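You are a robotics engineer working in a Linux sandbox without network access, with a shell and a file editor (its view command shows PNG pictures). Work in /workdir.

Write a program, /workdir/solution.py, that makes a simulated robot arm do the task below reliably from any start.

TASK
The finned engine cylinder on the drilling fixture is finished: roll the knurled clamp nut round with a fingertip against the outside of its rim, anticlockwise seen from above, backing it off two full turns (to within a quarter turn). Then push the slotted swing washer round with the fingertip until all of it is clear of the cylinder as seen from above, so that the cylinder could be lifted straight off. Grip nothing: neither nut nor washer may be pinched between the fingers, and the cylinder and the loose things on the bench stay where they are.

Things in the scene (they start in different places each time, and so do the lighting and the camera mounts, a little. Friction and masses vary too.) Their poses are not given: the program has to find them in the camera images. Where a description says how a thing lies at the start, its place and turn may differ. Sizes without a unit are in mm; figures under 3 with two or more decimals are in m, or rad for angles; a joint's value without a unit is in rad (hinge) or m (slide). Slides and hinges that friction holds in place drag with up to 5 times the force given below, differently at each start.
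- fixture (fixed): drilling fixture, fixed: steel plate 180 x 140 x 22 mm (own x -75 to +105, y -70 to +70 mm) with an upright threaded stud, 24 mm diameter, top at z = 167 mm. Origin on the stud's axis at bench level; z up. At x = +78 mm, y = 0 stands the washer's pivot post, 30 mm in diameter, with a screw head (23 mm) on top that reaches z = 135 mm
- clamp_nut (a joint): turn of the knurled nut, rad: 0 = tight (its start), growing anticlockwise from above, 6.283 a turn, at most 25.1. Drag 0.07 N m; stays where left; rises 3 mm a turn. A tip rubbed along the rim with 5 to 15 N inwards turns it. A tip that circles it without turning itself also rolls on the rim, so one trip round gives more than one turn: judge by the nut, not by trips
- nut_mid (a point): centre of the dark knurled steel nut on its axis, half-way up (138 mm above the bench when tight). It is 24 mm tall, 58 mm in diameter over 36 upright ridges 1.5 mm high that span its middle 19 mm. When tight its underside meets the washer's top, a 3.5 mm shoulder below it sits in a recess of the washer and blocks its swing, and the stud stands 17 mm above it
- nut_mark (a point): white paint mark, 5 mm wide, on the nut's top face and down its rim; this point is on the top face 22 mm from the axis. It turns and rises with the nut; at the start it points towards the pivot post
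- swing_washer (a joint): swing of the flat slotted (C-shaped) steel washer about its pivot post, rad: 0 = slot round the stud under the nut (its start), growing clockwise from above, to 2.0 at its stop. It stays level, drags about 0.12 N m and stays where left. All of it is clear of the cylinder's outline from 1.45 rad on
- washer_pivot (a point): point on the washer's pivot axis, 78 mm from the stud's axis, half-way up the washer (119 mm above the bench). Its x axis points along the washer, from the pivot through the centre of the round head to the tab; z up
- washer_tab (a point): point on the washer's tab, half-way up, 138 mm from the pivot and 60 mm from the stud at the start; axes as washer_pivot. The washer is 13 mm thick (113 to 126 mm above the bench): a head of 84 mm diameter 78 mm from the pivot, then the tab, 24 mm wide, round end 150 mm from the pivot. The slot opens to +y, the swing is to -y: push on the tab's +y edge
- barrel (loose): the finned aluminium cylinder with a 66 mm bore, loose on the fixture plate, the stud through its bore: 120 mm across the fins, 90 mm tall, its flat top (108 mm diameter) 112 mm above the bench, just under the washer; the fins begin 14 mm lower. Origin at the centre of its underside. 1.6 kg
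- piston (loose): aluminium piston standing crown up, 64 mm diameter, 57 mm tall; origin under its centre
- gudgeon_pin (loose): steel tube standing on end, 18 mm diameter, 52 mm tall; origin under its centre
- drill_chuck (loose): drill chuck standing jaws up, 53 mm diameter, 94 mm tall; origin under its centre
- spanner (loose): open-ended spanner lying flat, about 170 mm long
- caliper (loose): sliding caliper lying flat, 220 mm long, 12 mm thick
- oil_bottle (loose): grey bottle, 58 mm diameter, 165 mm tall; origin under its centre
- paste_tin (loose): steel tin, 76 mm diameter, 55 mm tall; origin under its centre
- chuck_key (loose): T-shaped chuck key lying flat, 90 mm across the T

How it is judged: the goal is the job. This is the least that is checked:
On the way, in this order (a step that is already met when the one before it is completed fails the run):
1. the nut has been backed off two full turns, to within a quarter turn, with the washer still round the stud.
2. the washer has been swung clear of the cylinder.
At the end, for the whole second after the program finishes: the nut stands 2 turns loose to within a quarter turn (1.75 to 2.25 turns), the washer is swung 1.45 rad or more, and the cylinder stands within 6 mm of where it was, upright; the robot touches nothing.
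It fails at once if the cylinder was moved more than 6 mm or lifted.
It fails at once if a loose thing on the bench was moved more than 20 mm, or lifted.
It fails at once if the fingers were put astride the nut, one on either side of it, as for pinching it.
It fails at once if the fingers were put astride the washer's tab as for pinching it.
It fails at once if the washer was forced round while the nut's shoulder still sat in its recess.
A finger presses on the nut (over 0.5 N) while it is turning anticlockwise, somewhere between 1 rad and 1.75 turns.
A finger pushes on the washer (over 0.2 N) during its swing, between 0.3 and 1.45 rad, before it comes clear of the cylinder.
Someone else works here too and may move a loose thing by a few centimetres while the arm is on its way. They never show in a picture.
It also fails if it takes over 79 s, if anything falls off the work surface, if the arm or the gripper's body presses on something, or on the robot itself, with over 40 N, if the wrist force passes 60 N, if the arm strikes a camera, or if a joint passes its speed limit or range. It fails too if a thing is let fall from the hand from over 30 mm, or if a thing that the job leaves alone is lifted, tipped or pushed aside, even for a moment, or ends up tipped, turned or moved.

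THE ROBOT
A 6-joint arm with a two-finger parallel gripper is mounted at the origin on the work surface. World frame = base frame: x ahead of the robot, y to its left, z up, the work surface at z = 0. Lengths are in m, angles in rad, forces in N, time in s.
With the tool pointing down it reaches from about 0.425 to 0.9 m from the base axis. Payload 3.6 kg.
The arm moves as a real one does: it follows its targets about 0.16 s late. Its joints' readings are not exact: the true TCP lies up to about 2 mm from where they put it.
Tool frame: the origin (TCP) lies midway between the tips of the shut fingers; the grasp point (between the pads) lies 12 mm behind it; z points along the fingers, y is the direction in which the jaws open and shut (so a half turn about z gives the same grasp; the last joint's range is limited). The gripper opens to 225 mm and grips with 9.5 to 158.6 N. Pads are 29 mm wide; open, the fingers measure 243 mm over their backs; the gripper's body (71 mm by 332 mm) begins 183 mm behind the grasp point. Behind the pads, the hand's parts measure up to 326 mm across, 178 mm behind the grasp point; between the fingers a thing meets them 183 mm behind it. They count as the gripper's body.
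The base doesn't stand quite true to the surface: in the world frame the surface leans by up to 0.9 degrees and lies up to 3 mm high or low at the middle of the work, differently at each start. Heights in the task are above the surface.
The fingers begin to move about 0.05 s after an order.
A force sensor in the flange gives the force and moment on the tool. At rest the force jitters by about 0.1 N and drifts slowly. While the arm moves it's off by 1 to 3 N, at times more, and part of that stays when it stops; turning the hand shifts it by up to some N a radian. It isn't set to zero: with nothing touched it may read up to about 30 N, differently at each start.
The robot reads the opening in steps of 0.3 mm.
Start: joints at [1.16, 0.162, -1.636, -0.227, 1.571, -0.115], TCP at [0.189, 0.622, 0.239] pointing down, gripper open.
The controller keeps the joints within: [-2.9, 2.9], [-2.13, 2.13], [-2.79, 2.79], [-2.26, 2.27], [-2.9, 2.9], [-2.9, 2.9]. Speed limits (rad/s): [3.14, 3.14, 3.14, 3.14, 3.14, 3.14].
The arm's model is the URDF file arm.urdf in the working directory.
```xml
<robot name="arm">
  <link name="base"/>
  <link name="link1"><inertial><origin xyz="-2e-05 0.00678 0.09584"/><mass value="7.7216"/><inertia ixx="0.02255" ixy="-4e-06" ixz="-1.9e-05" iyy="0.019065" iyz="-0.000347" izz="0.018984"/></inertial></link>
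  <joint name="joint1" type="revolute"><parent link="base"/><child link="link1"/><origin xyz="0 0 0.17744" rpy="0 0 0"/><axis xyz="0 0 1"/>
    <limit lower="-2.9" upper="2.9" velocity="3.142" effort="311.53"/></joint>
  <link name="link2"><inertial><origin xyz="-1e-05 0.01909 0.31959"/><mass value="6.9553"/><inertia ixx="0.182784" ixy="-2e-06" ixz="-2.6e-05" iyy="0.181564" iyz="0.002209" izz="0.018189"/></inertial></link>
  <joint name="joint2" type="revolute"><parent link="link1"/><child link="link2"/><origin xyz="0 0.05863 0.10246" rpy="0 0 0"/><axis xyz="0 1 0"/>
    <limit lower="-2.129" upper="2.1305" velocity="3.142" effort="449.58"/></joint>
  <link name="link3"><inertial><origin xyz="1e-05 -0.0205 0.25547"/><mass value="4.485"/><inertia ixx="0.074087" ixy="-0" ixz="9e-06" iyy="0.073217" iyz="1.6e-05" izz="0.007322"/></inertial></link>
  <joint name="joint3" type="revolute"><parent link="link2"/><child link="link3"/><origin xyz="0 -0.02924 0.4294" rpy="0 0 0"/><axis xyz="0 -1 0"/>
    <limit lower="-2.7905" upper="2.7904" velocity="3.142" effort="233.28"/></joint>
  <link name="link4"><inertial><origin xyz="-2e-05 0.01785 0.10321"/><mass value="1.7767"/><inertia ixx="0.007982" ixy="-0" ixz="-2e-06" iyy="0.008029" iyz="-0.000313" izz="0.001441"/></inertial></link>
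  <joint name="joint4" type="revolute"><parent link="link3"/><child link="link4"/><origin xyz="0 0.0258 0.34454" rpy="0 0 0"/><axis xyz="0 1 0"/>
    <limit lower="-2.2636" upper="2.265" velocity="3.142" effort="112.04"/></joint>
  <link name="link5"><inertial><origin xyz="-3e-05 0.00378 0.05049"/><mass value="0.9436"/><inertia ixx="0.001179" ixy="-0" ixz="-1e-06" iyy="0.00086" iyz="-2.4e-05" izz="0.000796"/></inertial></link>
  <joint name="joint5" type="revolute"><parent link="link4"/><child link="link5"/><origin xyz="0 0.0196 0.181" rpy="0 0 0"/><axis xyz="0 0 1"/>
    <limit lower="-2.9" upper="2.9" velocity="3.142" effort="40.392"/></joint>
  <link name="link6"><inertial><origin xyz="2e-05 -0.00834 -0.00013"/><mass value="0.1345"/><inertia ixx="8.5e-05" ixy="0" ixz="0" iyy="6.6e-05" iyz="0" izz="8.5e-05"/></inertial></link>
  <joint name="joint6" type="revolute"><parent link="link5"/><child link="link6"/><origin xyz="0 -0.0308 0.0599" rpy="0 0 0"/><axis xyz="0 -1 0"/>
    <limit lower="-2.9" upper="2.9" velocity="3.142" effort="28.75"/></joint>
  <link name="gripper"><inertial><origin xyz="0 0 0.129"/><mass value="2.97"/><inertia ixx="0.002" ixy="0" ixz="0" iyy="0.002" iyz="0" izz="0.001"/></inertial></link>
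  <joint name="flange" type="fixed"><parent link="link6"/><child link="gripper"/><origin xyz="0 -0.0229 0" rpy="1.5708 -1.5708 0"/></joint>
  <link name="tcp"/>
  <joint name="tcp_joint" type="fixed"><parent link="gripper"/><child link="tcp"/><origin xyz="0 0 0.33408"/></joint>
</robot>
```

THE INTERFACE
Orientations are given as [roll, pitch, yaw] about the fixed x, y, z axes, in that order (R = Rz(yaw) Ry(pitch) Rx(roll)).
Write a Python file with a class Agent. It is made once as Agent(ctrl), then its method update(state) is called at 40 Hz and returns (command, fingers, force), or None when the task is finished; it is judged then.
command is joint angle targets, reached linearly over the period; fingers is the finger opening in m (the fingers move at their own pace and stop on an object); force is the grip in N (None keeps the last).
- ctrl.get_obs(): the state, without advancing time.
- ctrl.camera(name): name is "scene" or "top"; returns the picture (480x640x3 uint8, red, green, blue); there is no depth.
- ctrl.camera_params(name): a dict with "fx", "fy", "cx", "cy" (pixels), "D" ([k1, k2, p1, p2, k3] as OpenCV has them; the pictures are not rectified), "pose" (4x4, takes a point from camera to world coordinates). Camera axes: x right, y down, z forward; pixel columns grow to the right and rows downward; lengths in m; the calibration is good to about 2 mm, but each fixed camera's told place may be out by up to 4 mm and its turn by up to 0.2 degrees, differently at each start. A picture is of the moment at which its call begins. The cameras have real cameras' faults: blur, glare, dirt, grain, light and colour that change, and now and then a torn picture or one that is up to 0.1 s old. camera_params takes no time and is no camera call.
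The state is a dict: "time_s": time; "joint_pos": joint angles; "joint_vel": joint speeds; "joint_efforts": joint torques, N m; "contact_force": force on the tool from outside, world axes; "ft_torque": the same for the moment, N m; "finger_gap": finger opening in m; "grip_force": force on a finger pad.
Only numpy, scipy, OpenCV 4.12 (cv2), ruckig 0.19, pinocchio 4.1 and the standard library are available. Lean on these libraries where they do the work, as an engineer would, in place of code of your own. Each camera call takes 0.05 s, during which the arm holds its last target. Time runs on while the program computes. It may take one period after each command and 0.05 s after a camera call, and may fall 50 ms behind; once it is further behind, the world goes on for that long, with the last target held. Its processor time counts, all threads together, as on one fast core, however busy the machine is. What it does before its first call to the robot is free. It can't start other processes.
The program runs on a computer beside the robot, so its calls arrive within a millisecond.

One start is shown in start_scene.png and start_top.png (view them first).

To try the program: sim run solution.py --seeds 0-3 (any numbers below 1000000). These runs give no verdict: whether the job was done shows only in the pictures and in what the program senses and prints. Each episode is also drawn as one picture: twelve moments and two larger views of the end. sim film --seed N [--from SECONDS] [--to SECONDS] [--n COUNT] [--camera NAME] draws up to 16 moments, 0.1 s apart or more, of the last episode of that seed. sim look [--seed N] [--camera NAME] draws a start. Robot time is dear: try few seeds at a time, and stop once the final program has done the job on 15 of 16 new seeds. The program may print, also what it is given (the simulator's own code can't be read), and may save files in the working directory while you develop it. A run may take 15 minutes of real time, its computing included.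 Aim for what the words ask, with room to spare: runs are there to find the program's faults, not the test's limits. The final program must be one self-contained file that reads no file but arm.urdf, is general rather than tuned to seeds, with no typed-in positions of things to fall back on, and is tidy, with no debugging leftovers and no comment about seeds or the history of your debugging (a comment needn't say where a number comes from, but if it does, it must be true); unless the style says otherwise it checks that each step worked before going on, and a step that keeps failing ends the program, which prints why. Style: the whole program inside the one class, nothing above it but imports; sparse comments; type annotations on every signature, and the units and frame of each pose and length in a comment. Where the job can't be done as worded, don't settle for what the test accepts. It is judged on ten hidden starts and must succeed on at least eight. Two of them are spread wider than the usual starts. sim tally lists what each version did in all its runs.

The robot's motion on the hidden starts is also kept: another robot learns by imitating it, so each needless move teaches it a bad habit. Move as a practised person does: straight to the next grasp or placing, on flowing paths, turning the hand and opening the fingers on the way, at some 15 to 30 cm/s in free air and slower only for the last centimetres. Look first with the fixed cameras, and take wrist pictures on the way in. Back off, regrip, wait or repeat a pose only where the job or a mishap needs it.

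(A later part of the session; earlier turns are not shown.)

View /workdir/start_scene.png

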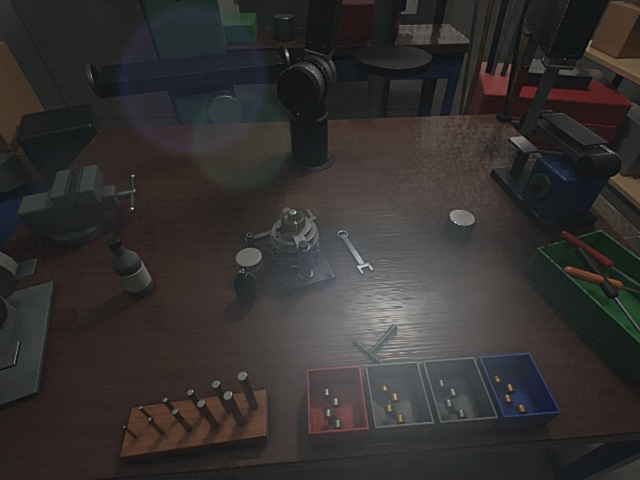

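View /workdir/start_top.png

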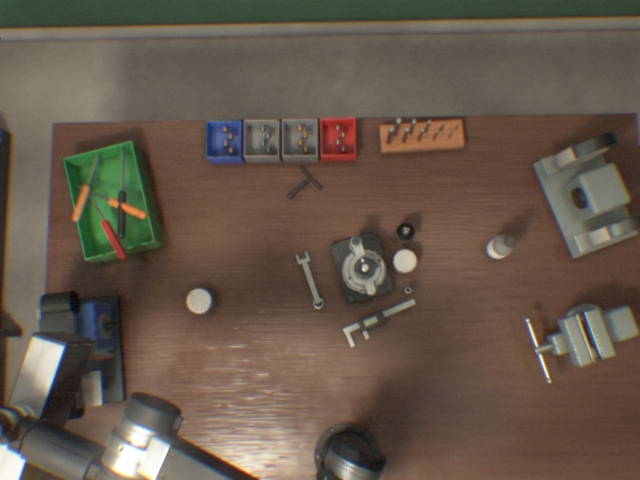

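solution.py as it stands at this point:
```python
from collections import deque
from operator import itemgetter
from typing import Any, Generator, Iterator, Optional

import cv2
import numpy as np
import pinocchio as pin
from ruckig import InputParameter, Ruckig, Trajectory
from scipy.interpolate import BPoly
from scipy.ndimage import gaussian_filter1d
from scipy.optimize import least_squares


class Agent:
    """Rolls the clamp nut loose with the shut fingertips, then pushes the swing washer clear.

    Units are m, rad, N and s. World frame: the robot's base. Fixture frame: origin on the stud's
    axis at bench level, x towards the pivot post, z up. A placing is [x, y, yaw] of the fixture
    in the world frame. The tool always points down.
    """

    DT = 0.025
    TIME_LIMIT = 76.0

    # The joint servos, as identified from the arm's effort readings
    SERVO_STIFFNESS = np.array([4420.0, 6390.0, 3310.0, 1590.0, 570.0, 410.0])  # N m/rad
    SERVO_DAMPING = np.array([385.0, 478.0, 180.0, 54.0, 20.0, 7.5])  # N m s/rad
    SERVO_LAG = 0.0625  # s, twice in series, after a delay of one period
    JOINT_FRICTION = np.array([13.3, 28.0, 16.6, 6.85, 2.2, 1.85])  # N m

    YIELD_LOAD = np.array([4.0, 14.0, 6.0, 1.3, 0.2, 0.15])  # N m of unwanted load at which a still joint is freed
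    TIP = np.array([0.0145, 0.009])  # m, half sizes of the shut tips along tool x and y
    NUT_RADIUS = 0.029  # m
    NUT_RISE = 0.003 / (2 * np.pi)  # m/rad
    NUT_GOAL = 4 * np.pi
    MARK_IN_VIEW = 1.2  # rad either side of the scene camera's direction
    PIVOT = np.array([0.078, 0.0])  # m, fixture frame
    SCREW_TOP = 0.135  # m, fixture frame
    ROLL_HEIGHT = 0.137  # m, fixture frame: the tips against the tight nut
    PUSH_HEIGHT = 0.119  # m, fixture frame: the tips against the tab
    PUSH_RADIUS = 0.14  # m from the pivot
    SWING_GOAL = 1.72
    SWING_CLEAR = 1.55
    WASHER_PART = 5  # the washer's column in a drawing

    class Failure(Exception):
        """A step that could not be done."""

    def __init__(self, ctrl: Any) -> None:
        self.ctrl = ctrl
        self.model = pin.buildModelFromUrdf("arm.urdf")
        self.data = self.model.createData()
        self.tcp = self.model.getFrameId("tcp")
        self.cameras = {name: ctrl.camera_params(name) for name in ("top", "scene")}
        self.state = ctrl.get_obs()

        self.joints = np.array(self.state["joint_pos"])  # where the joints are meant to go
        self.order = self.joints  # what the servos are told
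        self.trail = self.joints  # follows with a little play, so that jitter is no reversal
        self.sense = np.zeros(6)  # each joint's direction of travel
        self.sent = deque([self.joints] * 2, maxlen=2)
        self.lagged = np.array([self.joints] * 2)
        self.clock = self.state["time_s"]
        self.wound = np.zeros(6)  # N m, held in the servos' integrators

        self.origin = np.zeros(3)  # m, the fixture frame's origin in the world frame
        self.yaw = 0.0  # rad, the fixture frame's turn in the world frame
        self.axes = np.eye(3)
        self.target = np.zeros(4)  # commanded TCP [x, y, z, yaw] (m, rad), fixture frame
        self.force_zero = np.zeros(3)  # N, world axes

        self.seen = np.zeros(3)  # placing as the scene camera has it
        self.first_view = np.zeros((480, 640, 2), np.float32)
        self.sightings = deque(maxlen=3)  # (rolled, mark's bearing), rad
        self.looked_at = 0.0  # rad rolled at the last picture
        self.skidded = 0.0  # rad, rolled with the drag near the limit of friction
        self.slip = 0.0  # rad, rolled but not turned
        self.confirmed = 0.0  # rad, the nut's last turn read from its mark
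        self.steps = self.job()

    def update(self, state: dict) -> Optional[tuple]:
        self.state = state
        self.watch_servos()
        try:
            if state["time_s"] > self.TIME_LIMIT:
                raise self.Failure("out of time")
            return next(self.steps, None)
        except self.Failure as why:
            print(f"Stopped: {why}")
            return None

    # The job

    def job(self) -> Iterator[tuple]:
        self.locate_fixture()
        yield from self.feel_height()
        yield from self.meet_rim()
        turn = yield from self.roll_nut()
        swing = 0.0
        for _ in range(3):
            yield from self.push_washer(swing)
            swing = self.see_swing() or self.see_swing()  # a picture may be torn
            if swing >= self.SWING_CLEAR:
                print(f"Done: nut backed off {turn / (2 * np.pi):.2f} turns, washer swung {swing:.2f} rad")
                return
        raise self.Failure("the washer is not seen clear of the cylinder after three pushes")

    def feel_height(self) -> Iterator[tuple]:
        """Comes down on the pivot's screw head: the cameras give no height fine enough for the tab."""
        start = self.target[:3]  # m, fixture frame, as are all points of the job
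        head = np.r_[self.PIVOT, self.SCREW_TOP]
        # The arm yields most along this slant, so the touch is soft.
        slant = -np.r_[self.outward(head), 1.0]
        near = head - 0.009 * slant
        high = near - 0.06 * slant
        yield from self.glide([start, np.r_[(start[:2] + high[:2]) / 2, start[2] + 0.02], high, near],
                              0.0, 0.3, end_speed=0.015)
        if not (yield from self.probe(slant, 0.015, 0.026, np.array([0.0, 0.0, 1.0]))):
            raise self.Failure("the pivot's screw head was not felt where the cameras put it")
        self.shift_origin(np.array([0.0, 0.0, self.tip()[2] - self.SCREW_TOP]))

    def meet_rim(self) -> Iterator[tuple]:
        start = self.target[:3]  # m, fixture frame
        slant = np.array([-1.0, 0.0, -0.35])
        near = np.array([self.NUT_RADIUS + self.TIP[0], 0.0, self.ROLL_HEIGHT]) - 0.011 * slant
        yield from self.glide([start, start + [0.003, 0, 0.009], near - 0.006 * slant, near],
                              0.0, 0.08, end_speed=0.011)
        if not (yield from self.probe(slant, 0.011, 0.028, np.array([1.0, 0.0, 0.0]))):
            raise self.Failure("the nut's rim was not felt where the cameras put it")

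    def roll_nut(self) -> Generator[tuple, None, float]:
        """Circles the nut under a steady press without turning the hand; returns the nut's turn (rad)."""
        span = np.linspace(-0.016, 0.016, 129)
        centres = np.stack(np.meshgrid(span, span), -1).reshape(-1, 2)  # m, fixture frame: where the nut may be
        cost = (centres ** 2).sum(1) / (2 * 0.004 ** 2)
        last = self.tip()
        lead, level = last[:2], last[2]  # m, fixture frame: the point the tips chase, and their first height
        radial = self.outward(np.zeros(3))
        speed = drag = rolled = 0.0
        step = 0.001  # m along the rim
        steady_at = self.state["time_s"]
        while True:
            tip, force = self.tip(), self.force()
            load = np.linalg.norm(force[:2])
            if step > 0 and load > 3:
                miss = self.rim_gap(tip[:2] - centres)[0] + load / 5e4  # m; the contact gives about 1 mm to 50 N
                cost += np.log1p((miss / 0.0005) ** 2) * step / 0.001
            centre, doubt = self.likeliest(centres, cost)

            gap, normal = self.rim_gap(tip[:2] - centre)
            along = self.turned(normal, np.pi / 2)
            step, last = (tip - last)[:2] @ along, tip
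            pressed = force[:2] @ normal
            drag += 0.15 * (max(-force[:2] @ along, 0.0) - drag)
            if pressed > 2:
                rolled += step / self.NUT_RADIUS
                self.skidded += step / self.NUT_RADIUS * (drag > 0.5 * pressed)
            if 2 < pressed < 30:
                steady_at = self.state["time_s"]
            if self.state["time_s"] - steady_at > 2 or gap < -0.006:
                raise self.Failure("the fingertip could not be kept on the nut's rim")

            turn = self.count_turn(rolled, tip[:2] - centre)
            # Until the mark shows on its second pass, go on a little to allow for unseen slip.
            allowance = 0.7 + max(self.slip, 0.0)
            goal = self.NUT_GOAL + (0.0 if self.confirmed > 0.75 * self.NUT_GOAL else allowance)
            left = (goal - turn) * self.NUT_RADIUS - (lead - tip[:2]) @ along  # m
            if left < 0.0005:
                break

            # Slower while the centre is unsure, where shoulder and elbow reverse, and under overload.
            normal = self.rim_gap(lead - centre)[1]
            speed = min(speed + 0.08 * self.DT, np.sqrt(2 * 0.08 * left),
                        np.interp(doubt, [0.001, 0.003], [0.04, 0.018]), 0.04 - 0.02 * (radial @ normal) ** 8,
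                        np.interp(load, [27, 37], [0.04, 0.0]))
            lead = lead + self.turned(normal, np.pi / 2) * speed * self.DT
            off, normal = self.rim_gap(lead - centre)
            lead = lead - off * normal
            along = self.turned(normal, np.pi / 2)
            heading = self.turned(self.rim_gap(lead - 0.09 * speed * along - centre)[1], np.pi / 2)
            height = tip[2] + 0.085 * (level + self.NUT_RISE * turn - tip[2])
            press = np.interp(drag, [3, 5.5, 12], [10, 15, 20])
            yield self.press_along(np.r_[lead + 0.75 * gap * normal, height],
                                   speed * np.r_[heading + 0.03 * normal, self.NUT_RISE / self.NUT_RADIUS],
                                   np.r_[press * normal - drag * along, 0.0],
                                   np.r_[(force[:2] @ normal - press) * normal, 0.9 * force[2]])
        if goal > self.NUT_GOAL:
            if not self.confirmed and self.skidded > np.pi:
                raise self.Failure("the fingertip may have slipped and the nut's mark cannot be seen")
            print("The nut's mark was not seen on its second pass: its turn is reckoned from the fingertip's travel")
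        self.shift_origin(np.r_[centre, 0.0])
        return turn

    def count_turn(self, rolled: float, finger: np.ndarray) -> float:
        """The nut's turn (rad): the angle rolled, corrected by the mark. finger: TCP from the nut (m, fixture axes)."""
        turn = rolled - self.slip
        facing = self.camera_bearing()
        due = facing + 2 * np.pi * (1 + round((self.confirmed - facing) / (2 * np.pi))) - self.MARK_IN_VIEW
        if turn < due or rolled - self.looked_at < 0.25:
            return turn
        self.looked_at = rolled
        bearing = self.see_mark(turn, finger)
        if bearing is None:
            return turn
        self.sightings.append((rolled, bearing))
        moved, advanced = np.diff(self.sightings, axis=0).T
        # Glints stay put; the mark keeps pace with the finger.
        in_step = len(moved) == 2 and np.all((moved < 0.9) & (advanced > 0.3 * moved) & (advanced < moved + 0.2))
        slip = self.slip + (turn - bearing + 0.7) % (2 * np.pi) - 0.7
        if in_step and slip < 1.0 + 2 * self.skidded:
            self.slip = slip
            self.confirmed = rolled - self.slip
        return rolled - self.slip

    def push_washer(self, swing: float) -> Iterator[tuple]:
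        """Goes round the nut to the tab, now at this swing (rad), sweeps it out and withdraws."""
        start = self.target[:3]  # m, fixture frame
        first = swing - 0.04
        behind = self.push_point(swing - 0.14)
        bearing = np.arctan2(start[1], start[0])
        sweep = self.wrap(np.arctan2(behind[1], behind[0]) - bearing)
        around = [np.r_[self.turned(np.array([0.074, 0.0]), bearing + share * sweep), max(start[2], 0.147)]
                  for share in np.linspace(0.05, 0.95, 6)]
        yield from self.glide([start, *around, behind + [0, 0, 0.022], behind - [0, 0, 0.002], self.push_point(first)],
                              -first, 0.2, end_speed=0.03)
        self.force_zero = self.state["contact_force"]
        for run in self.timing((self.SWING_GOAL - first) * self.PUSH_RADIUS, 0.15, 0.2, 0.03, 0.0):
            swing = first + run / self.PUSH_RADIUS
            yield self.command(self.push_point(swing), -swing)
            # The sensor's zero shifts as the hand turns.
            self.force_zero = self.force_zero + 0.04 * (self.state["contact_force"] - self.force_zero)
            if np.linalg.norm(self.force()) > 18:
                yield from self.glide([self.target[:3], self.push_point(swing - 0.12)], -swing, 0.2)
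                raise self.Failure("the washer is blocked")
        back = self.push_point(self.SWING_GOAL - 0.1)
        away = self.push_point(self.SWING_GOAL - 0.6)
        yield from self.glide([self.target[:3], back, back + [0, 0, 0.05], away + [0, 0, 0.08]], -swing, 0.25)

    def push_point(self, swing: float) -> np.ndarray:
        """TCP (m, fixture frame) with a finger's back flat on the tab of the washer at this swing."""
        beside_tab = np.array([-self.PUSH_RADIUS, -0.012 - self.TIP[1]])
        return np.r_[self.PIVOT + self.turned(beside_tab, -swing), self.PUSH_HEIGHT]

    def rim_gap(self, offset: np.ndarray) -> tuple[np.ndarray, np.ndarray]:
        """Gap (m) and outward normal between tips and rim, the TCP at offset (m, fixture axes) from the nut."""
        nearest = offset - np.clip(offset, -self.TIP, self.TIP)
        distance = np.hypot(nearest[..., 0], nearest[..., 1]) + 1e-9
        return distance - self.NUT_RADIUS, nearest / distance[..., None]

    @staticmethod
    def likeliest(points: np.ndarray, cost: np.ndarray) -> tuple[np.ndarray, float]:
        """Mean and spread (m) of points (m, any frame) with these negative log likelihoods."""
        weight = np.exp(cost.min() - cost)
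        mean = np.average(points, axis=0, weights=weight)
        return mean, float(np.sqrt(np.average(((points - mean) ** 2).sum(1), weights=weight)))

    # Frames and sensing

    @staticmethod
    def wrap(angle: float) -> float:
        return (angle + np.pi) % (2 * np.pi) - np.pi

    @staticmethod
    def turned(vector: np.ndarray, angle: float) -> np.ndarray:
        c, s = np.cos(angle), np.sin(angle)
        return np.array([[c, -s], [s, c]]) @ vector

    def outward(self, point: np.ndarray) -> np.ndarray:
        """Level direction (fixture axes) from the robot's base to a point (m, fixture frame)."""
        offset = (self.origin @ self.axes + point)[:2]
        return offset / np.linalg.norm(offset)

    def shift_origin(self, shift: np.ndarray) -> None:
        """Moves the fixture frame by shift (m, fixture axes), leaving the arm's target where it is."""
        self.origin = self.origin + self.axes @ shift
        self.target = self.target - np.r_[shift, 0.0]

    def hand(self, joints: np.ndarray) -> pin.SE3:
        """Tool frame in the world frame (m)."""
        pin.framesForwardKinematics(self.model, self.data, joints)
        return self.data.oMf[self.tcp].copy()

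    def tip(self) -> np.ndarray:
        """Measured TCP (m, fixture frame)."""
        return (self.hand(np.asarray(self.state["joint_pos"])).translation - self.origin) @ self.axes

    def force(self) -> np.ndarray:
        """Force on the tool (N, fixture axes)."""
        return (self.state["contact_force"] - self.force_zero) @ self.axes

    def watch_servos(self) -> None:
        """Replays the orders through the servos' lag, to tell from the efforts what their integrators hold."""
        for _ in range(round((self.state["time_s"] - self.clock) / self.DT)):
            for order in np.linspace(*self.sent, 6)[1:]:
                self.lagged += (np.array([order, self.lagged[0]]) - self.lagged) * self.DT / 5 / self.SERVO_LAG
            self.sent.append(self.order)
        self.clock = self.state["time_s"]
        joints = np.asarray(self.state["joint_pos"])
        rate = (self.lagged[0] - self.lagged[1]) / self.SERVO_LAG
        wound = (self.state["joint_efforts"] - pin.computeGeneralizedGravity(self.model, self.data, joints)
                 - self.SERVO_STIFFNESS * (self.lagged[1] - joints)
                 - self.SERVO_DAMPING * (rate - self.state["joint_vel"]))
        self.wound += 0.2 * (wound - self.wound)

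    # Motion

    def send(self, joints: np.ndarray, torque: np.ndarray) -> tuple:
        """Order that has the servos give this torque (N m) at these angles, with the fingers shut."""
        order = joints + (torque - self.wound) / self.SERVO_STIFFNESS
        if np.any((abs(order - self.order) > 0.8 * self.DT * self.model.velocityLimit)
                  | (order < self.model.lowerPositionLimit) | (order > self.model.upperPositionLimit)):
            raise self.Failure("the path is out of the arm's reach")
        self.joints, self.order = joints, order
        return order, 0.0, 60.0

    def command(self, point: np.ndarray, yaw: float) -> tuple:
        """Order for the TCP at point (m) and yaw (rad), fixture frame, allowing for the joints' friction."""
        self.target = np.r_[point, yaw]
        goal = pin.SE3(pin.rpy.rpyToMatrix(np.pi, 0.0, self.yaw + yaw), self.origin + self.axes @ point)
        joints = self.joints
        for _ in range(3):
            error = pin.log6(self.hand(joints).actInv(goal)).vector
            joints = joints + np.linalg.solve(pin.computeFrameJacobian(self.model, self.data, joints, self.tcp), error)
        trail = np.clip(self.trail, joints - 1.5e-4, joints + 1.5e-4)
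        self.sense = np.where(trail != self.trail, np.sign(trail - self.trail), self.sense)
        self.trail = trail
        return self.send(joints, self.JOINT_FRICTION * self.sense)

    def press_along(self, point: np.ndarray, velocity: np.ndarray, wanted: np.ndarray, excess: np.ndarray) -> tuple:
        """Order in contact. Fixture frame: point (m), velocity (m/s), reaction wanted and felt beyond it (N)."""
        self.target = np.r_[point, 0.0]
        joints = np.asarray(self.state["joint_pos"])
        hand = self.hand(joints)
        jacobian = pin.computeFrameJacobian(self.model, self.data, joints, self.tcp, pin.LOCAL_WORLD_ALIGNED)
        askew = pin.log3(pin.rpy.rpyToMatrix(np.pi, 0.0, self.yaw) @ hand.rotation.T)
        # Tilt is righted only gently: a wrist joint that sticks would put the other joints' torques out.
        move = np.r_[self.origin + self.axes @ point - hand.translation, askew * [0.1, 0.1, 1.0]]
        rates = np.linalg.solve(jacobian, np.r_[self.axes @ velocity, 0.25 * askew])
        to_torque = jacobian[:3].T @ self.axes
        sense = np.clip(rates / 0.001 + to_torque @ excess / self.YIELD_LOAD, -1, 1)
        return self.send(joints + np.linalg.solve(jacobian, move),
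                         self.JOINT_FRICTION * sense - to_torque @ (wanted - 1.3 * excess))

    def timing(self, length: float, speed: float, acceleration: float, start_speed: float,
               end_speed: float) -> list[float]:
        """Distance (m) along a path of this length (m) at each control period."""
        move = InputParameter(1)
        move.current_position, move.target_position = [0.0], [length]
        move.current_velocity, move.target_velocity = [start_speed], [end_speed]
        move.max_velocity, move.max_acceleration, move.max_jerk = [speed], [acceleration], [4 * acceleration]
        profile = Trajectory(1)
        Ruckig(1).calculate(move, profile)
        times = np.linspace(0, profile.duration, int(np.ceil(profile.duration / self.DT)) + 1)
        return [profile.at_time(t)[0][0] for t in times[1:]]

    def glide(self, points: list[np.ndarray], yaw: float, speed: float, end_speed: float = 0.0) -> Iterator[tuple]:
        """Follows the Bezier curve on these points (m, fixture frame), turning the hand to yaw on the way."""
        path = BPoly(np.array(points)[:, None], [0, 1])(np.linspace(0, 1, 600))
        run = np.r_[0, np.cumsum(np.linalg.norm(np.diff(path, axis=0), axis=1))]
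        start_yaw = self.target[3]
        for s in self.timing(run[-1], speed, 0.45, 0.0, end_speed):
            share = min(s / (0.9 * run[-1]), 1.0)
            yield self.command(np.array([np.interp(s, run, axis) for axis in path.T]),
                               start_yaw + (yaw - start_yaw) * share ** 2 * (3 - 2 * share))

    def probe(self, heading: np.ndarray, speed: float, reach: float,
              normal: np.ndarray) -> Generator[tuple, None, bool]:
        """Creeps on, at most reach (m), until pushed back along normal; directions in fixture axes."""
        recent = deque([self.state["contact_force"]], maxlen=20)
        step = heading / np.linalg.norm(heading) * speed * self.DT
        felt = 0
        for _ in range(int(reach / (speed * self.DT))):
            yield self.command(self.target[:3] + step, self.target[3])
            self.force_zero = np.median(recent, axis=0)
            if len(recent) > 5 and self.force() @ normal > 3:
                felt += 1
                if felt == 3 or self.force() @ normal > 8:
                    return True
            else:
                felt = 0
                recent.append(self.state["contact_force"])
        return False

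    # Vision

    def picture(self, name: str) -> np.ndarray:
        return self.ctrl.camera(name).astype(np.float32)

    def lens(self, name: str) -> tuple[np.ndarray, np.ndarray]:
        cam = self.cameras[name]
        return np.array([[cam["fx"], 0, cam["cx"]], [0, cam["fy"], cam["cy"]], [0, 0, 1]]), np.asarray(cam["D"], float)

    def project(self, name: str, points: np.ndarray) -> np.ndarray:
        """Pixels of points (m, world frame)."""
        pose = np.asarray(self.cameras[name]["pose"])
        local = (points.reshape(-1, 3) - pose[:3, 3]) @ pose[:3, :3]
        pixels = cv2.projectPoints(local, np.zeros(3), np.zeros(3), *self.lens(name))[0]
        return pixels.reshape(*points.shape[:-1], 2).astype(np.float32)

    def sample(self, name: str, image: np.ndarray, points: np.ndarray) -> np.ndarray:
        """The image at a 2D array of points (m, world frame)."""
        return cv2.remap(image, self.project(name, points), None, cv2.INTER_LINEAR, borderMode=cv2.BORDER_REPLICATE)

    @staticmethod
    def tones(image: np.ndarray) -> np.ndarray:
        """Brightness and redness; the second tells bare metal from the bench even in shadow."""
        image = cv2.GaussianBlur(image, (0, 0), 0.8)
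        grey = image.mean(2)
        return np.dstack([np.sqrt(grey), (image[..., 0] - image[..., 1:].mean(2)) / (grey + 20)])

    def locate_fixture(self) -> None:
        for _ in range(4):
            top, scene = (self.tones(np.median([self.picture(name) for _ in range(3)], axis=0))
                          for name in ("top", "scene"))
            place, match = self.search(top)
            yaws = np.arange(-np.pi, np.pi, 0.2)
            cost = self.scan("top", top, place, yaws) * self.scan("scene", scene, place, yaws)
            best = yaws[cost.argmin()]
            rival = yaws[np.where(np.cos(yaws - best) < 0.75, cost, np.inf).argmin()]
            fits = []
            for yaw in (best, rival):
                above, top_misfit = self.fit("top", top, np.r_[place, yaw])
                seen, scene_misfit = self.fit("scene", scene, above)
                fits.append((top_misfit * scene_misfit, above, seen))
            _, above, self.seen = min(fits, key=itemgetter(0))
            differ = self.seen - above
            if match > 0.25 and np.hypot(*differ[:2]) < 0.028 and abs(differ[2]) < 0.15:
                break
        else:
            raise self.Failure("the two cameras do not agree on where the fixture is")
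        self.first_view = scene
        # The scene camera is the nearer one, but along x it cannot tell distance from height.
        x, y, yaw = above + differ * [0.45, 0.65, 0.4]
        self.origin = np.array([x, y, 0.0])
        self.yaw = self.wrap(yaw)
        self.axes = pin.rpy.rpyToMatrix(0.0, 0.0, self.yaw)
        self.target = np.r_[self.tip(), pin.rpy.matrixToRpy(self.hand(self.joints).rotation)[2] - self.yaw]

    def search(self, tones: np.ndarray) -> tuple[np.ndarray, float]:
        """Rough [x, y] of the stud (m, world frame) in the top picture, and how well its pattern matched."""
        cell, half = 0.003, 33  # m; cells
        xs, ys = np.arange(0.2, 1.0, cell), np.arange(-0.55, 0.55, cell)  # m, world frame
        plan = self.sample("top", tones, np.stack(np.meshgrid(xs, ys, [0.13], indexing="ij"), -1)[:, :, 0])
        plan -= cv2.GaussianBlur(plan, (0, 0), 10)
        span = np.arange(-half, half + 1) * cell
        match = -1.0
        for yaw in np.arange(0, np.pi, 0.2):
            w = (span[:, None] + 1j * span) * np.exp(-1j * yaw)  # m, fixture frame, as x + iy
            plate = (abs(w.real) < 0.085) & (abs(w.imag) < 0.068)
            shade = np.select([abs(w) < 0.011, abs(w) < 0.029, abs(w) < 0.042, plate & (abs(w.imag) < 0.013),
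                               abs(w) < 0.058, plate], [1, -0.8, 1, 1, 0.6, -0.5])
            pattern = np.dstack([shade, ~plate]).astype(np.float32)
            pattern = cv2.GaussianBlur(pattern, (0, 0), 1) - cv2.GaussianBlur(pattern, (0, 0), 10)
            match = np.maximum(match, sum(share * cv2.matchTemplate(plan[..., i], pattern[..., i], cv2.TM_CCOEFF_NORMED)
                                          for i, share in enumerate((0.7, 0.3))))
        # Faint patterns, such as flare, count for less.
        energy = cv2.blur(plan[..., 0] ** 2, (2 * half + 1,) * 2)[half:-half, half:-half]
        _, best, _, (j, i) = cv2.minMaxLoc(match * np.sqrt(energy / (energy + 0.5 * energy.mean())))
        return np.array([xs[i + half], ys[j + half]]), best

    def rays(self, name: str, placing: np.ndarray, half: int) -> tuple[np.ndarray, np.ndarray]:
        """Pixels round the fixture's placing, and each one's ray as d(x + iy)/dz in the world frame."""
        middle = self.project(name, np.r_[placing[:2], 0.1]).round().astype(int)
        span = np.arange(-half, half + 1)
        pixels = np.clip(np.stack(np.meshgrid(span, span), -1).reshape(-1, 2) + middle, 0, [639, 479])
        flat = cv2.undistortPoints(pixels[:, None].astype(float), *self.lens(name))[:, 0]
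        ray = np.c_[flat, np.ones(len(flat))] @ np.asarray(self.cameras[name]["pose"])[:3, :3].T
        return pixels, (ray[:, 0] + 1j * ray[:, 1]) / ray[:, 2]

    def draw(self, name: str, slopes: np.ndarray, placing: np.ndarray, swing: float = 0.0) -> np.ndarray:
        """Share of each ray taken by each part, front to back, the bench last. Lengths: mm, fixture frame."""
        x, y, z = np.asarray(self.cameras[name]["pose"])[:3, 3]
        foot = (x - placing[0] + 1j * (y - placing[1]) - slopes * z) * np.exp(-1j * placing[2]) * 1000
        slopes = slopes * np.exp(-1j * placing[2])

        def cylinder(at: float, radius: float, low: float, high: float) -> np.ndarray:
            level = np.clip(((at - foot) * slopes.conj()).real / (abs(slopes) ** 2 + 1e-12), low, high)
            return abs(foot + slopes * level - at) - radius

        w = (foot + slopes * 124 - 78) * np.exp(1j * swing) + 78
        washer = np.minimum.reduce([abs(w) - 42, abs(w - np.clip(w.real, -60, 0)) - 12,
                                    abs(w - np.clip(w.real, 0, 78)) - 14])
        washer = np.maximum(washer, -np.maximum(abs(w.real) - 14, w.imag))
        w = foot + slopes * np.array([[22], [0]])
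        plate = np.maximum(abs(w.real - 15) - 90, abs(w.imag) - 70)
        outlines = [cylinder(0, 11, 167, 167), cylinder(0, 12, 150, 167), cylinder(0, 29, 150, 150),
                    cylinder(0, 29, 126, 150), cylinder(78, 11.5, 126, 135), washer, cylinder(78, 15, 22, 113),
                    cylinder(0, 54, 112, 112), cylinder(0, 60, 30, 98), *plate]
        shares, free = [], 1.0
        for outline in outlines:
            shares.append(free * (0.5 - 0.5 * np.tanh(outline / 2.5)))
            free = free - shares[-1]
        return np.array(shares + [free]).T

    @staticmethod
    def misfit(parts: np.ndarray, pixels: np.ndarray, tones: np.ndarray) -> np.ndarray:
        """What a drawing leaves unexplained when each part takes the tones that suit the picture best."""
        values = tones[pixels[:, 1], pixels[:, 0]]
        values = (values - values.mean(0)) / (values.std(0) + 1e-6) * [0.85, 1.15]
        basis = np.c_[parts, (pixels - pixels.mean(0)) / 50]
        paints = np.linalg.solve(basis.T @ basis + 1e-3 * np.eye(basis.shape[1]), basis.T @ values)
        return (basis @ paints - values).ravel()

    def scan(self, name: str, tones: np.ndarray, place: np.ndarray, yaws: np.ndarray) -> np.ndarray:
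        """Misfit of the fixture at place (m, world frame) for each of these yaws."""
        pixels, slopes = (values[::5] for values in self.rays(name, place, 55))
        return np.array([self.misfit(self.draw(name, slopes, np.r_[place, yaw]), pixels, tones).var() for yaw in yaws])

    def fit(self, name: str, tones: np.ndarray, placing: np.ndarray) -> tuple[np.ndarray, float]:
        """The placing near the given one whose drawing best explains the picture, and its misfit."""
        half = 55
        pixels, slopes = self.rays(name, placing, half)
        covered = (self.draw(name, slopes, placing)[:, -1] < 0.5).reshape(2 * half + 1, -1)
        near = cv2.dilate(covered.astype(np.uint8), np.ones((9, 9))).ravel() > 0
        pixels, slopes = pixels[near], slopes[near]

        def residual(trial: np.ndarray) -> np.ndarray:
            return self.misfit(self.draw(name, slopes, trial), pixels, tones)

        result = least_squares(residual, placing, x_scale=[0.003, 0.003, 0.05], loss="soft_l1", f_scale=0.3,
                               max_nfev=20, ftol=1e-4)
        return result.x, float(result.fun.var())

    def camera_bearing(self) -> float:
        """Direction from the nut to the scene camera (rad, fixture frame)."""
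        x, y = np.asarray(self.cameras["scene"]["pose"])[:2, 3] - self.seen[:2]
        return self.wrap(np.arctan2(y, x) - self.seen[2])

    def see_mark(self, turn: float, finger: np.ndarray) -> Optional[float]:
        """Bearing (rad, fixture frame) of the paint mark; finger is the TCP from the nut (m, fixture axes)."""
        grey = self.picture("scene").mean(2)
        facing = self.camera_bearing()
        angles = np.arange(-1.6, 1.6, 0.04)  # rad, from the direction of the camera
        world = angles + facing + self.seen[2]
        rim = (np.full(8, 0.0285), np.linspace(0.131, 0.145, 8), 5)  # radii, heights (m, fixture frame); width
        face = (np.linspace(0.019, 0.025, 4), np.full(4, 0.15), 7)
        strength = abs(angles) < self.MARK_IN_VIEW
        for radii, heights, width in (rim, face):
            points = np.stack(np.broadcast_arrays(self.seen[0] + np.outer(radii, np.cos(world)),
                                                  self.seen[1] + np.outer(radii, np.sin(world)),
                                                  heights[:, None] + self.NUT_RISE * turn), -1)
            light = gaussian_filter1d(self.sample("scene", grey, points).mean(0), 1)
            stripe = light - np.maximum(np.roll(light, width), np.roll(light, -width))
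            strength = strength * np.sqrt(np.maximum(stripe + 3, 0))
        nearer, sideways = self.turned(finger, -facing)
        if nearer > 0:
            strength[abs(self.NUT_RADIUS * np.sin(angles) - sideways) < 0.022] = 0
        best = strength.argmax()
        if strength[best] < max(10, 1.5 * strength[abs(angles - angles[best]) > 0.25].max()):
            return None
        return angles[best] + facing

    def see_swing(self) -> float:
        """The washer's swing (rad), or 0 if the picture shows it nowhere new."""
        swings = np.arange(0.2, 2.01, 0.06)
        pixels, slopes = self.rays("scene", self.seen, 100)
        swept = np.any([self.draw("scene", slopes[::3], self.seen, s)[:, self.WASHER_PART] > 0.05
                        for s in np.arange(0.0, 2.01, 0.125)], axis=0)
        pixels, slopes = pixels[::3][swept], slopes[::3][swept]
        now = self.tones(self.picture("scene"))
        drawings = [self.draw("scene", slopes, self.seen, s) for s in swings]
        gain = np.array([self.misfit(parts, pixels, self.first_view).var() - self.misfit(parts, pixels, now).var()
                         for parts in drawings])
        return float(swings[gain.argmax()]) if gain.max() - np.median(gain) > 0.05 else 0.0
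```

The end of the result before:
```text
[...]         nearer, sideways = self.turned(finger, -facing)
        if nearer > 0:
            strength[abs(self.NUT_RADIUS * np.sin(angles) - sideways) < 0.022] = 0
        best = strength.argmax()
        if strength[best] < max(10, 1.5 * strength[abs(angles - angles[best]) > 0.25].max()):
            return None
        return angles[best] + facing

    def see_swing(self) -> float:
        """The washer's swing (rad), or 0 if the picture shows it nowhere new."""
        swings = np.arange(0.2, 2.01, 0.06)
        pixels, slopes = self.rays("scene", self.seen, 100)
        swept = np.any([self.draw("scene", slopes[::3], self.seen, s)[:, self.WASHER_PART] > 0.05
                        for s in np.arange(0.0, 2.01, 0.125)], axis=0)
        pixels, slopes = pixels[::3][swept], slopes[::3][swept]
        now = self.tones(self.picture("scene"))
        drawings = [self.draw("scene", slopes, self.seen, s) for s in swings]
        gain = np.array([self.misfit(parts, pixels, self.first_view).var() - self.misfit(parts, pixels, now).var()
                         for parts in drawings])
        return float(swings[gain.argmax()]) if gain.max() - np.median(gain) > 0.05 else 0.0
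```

```bash
cd /workdir; python3 - <<'E'
s=open('solution.py').read()
s=s.replace('''        yield from self.glide([start, *around, behind + [0, 0, 0.022], behind - [0, 0, 0.002], self.push_point(first)],
                              -first, 0.2, end_speed=0.03)
''','''        # The hand turns with the washer as far as the last joint's range allows.
        spare = self.model.upperPositionLimit[5] - 0.35 - self.joints[5] - self.target[3]
        gearing = -np.clip(spare / self.SWING_GOAL, 0.0, 1.0)
        yield from self.glide([start, *around, behind + [0, 0, 0.022], behind - [0, 0, 0.002], self.push_point(first)],
                              gearing * first, 0.2, end_speed=0.03)
''')
s=s.replace("self.command(self.push_point(swing), -swing)","self.command(self.push_point(swing), gearing * swing)").replace("self.push_point(swing - 0.12)], -swing, 0.2)","self.push_point(swing - 0.12)], gearing * swing, 0.2)").replace("away + [0, 0, 0.08]], -swing, 0.25)","away + [0, 0, 0.08]], gearing * swing, 0.25)")
open('solution.py','w').write(s)
E
cat > kin.py <<'E'
import numpy as np,solution,itertools,pinocchio as pin
class C:
    def camera_params(s,n):return {}
    def get_obs(s):return dict(joint_pos=np.array([1.16,.162,-1.636,-.227,1.571,-.115]),time_s=0,contact_force=np.zeros(3))
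class A(solution.Agent):
    def probe(s,*a):
        yield from ();return True
    def shift_origin(s,x):pass
M=[]
for x,y,w in itertools.product((.4,.55,.72),(-.3,0,.3),(-1,-.6,0,.6,1)):
    a=A(C());a.origin=np.array([x,y,0]);a.yaw=w;a.axes=pin.rpy.rpyToMatrix(0,0,w);a.target=np.r_[a.tip(),1.275-w];Q=[];c=9
    try:
        for r in a.feel_height():Q.append(r[0]);p=a.target;c=min(c,max(np.hypot(*p[:2])-.046,p[2]-.156),max(np.hypot(*p[:2])-.029,p[2]-.167))
        Q+=[r[0] for r in a.meet_rim()]+[r[0] for r in a.glide([a.target[:3],np.array([.05,.06,.14]),np.array([-.025,.035,.143])],0,.04)]+[r[0] for r in a.push_washer(0)];Q=np.array(Q);M.append((abs(Q[:,5]).max(),abs(np.diff(Q,axis=0)).max()*40,-c))
    except a.Failure as e:print(x,y,w,e)
print(np.max(M,0))
E
python3 kin.py; awk 'length>120' solution.py; sed 's/gearing = -np.clip.*/gearing = -0.55/' solution.py > dbg.py; sim run dbg.py --seeds 14 | grep -v drawn
```

```text
[ 2.61848055  1.71349697 -0.01371967]
seed 14: ran (25.58 s, 0.38 s of it while the program computed)
  peaks (forces smoothed over 0.04 s; joint_speed as a share of its limit): {'wrist_N': 16.23, 'joint_speed': 0.27}
  printed:
    Done: nut backed off 1.99 turns, washer swung 1.76 rad
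1 run
```

```bash
cd /workdir; sim run solution.py --seeds 7000-7007 | grep -vE "printed|drawn"; sim run solution.py --seeds 7008-7015 | grep -vE "printed|drawn"; sim tally solution.py | tail -8; python3 - <<'E'
import cv2,glob,numpy as np
V=[];T=[]
for s in range(7000,7016):
    im=cv2.imread(glob.glob('pics/film_*_%d.png'%s)[0]);V.append(cv2.resize(im[675+130:675+330,600+170:600+430],None,fx=1.7,fy=1.7,interpolation=cv2.INTER_CUBIC))
cv2.imwrite('y.png',np.vstack([np.hstack(V[i:i+4]) for i in range(0,16,4)]))
E
```

View /workdir/y.png

```text
seed 7000: ran (25.53 s, 0.33 s of it while the program computed)
  peaks (forces smoothed over 0.04 s; joint_speed as a share of its limit): {'wrist_N': 15.51, 'joint_speed': 0.4}
    Done: nut backed off 1.98 turns, washer swung 1.70 rad
seed 7001: ran (25.58 s, 0.33 s of it while the program computed)
  peaks (forces smoothed over 0.04 s; joint_speed as a share of its limit): {'wrist_N': 17.42, 'joint_speed': 0.42}
    Done: nut backed off 1.98 turns, washer swung 1.70 rad
seed 7002: ran (25.43 s, 0.28 s of it while the program computed)
  peaks (forces smoothed over 0.04 s; joint_speed as a share of its limit): {'wrist_N': 17.4, 'joint_speed': 0.43}
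    Done: nut backed off 1.99 turns, washer swung 1.70 rad
seed 7003: ran (25.7 s, 0.35 s of it while the program computed)
  peaks (forces smoothed over 0.04 s; joint_speed as a share of its limit): {'wrist_N': 17.64, 'joint_speed': 0.42}
    Done: nut backed off 1.99 turns, washer swung 1.70 rad
seed 7004: ran (26.13 s, 0.38 s of it while the program computed)
  peaks (forces smoothed over 0.04 s; joint_speed as a share of its limit): {'wrist_N': 15.86, 'joint_speed': 0.41}
    Done: nut backed off 1.99 turns, washer swung 1.70 rad
seed 7005: ran (25.98 s, 0.38 s of it while the program computed)
  peaks (forces smoothed over 0.04 s; joint_speed as a share of its limit): {'wrist_N': 16.05, 'joint_speed': 0.45}
    Done: nut backed off 1.99 turns, washer swung 1.70 rad
seed 7006: ran (26.08 s, 0.36 s of it while the program computed)
  peaks (forces smoothed over 0.04 s; joint_speed as a share of its limit): {'wrist_N': 16.37, 'joint_speed': 0.43}
    Done: nut backed off 1.99 turns, washer swung 1.70 rad
seed 7007: ran (25.6 s, 0.4 s of it while the program computed)
  peaks (forces smoothed over 0.04 s; joint_speed as a share of its limit): {'wrist_N': 16.69, 'joint_speed': 0.42}
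    Done: nut backed off 1.99 turns, washer swung 1.70 rad
8 run
seed 7008: ran (24.83 s, 0.31 s of it while the program computed)
  peaks (forces smoothed over 0.04 s; joint_speed as a share of its limit): {'wrist_N': 14.0, 'joint_speed': 0.41}
    Done: nut backed off 1.99 turns, washer swung 1.70 rad
seed 7009: ran (25.77 s, 0.39 s of it while the program computed)
  peaks (forces smoothed over 0.04 s; joint_speed as a share of its limit): {'wrist_N': 17.72, 'joint_speed': 0.45}
    Done: nut backed off 1.99 turns, washer swung 1.70 rad
seed 7010: ran (25.43 s, 0.33 s of it while the program computed)
  peaks (forces smoothed over 0.04 s; joint_speed as a share of its limit): {'wrist_N': 18.38, 'joint_speed': 0.43}
    Done: nut backed off 1.99 turns, washer swung 1.70 rad
seed 7011: ran (26.11 s, 0.38 s of it while the program computed)
  peaks (forces smoothed over 0.04 s; joint_speed as a share of its limit): {'wrist_N': 17.21, 'joint_speed': 0.42}
    Done: nut backed off 1.99 turns, washer swung 1.70 rad
seed 7012: ran (25.16 s, 0.31 s of it while the program computed)
  peaks (forces smoothed over 0.04 s; joint_speed as a share of its limit): {'wrist_N': 14.38, 'joint_speed': 0.4}
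    Done: nut backed off 1.99 turns, washer swung 1.76 rad
seed 7013: ran (25.47 s, 0.45 s of it while the program computed)
  peaks (forces smoothed over 0.04 s; joint_speed as a share of its limit): {'wrist_N': 17.78, 'joint_speed': 0.41}
    Done: nut backed off 1.99 turns, washer swung 1.76 rad
seed 7014: ran (25.6 s, 0.35 s of it while the program computed)
  peaks (forces smoothed over 0.04 s; joint_speed as a share of its limit): {'wrist_N': 17.11, 'joint_speed': 0.41}
    Done: nut backed off 1.99 turns, washer swung 1.76 rad
seed 7015: ran (25.87 s, 0.34 s of it while the program computed)
  peaks (forces smoothed over 0.04 s; joint_speed as a share of its limit): {'wrist_N': 16.37, 'joint_speed': 0.41}
    Done: nut backed off 1.99 turns, washer swung 1.70 rad
8 run
version 8, dbg.py: 2 runs, on seeds 3-4; peak wrist force 57 N, highest fall 0 mm, largest shift of a thing to be left alone 0 mm
version 9, dbg.py: 3 runs, on seeds 3-5; peak wrist force 16 N, highest fall 0 mm, largest shift of a thing to be left alone 0 mm
version 10, dbg.py: 6 runs, on seeds 6-11; peak wrist force 16 N, highest fall 0 mm, largest shift of a thing to be left alone 0 mm
version 11, dbg2.py: 40 runs, on seeds 100-139; peak wrist force 0 N, highest fall 0 mm, largest shift of a thing to be left alone 0 mm
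version 12, dbg.py: 2 runs, on seeds 12-13; peak wrist force 12 N, highest fall 0 mm, largest shift of a thing to be left alone 0 mm
version 13, solution.py: 8 runs, on seeds 5000-5007; peak wrist force 18 N, highest fall 0 mm, largest shift of a thing to be left alone 0 mm
version 14, dbg.py: 1 runs, on seeds 14; peak wrist force 16 N, highest fall 0 mm, largest shift of a thing to be left alone 0 mm
version 15, solution.py as it stands: 16 runs, on seeds 7000-7015; peak wrist force 18 N, highest fall 0 mm, largest shift of a thing to be left alone 0 mm
```

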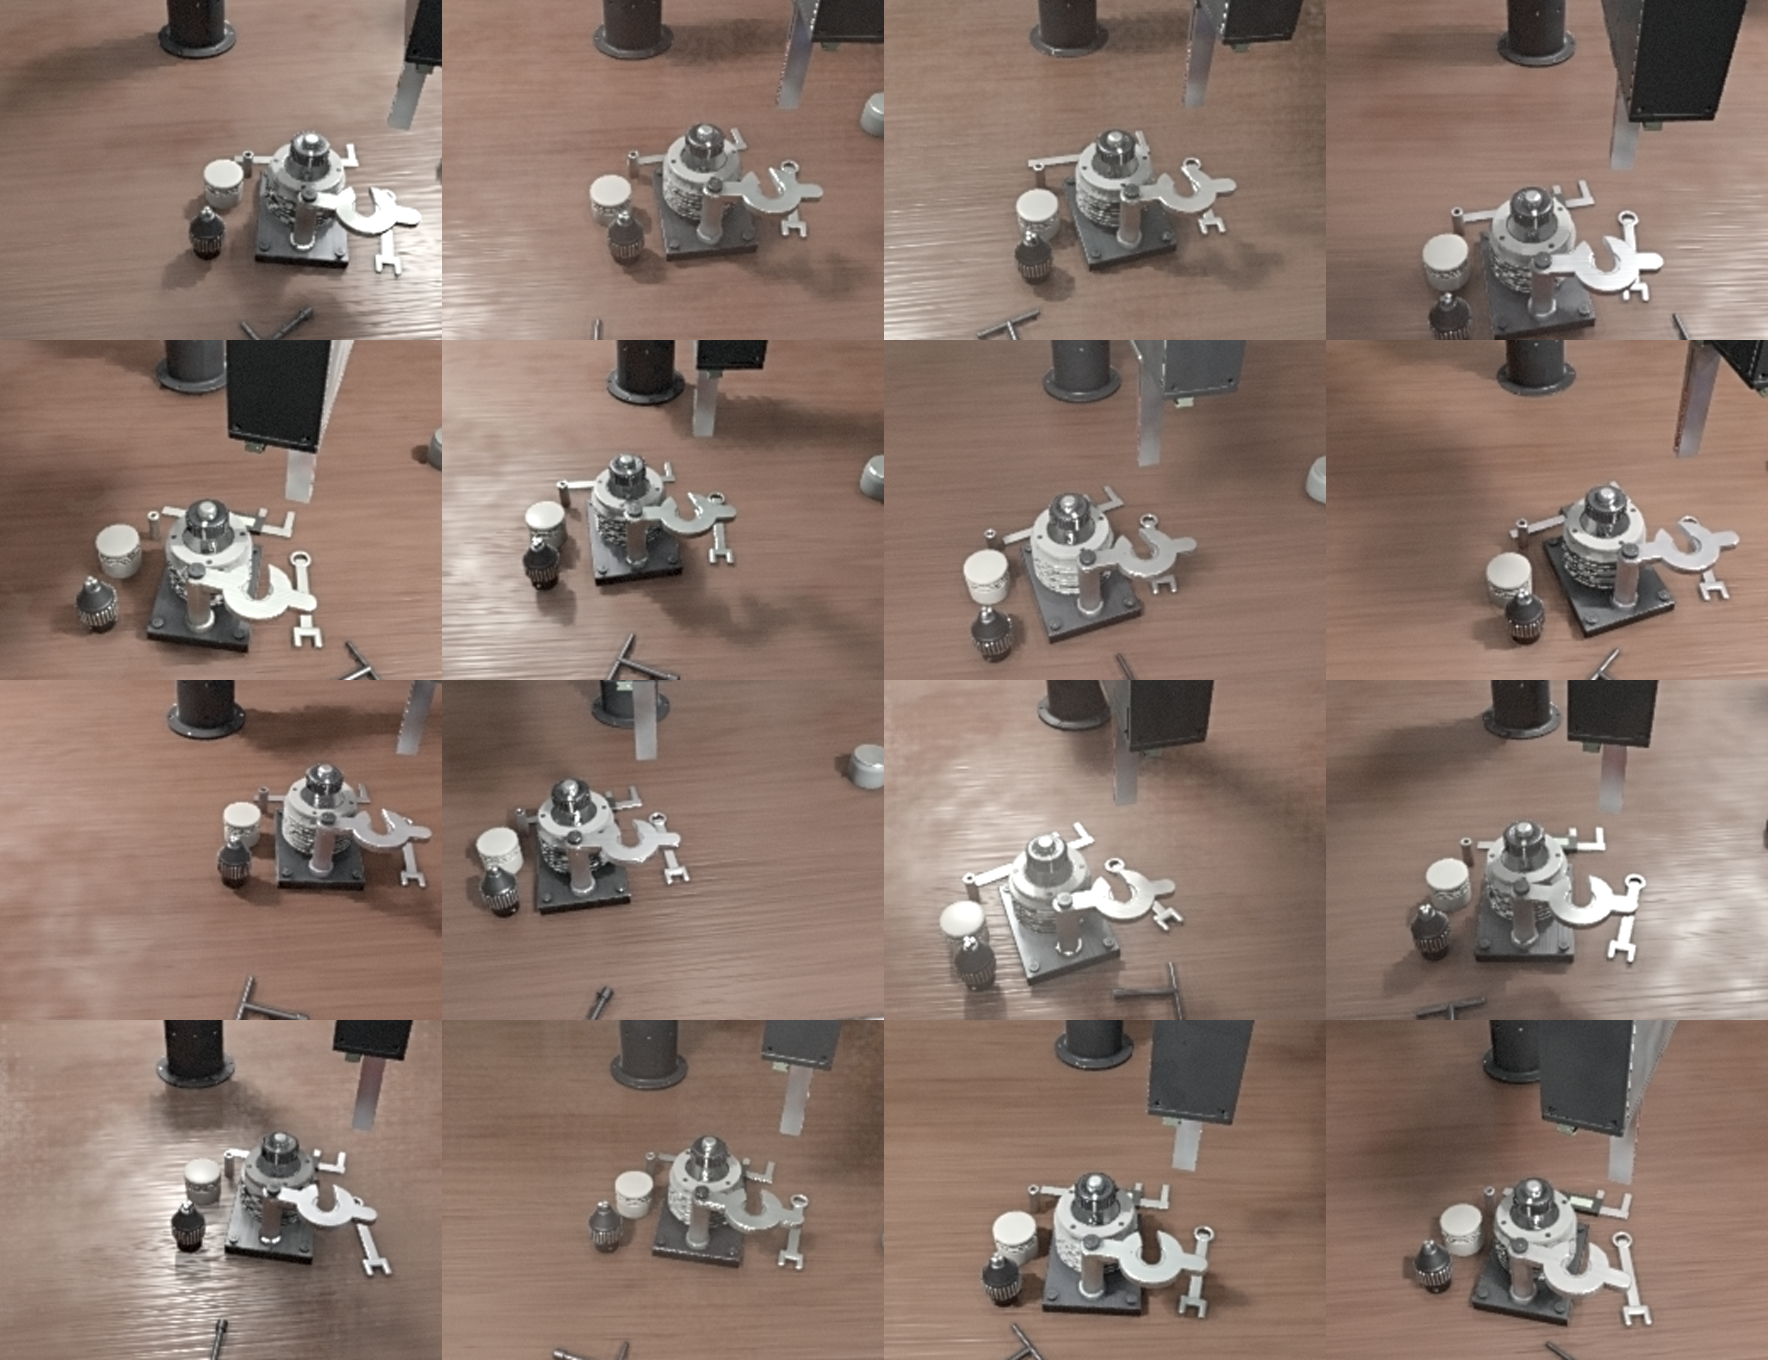

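```bash
cd /workdir; mkdir -p dev; for f in *.py *.png data; do case $f in solution.py|start_*) ;; *) mv $f dev/;; esac; done; rm -rf __pycache__; ls; sim tally solution.py | tail -1
```

```text
arm.urdf
dev
pics
solution.py
start_scene.png
start_top.png
version 15, solution.py as it stands: 16 runs, on seeds 7000-7015; peak wrist force 18 N, highest fall 0 mm, largest shift of a thing to be left alone 0 mm
```

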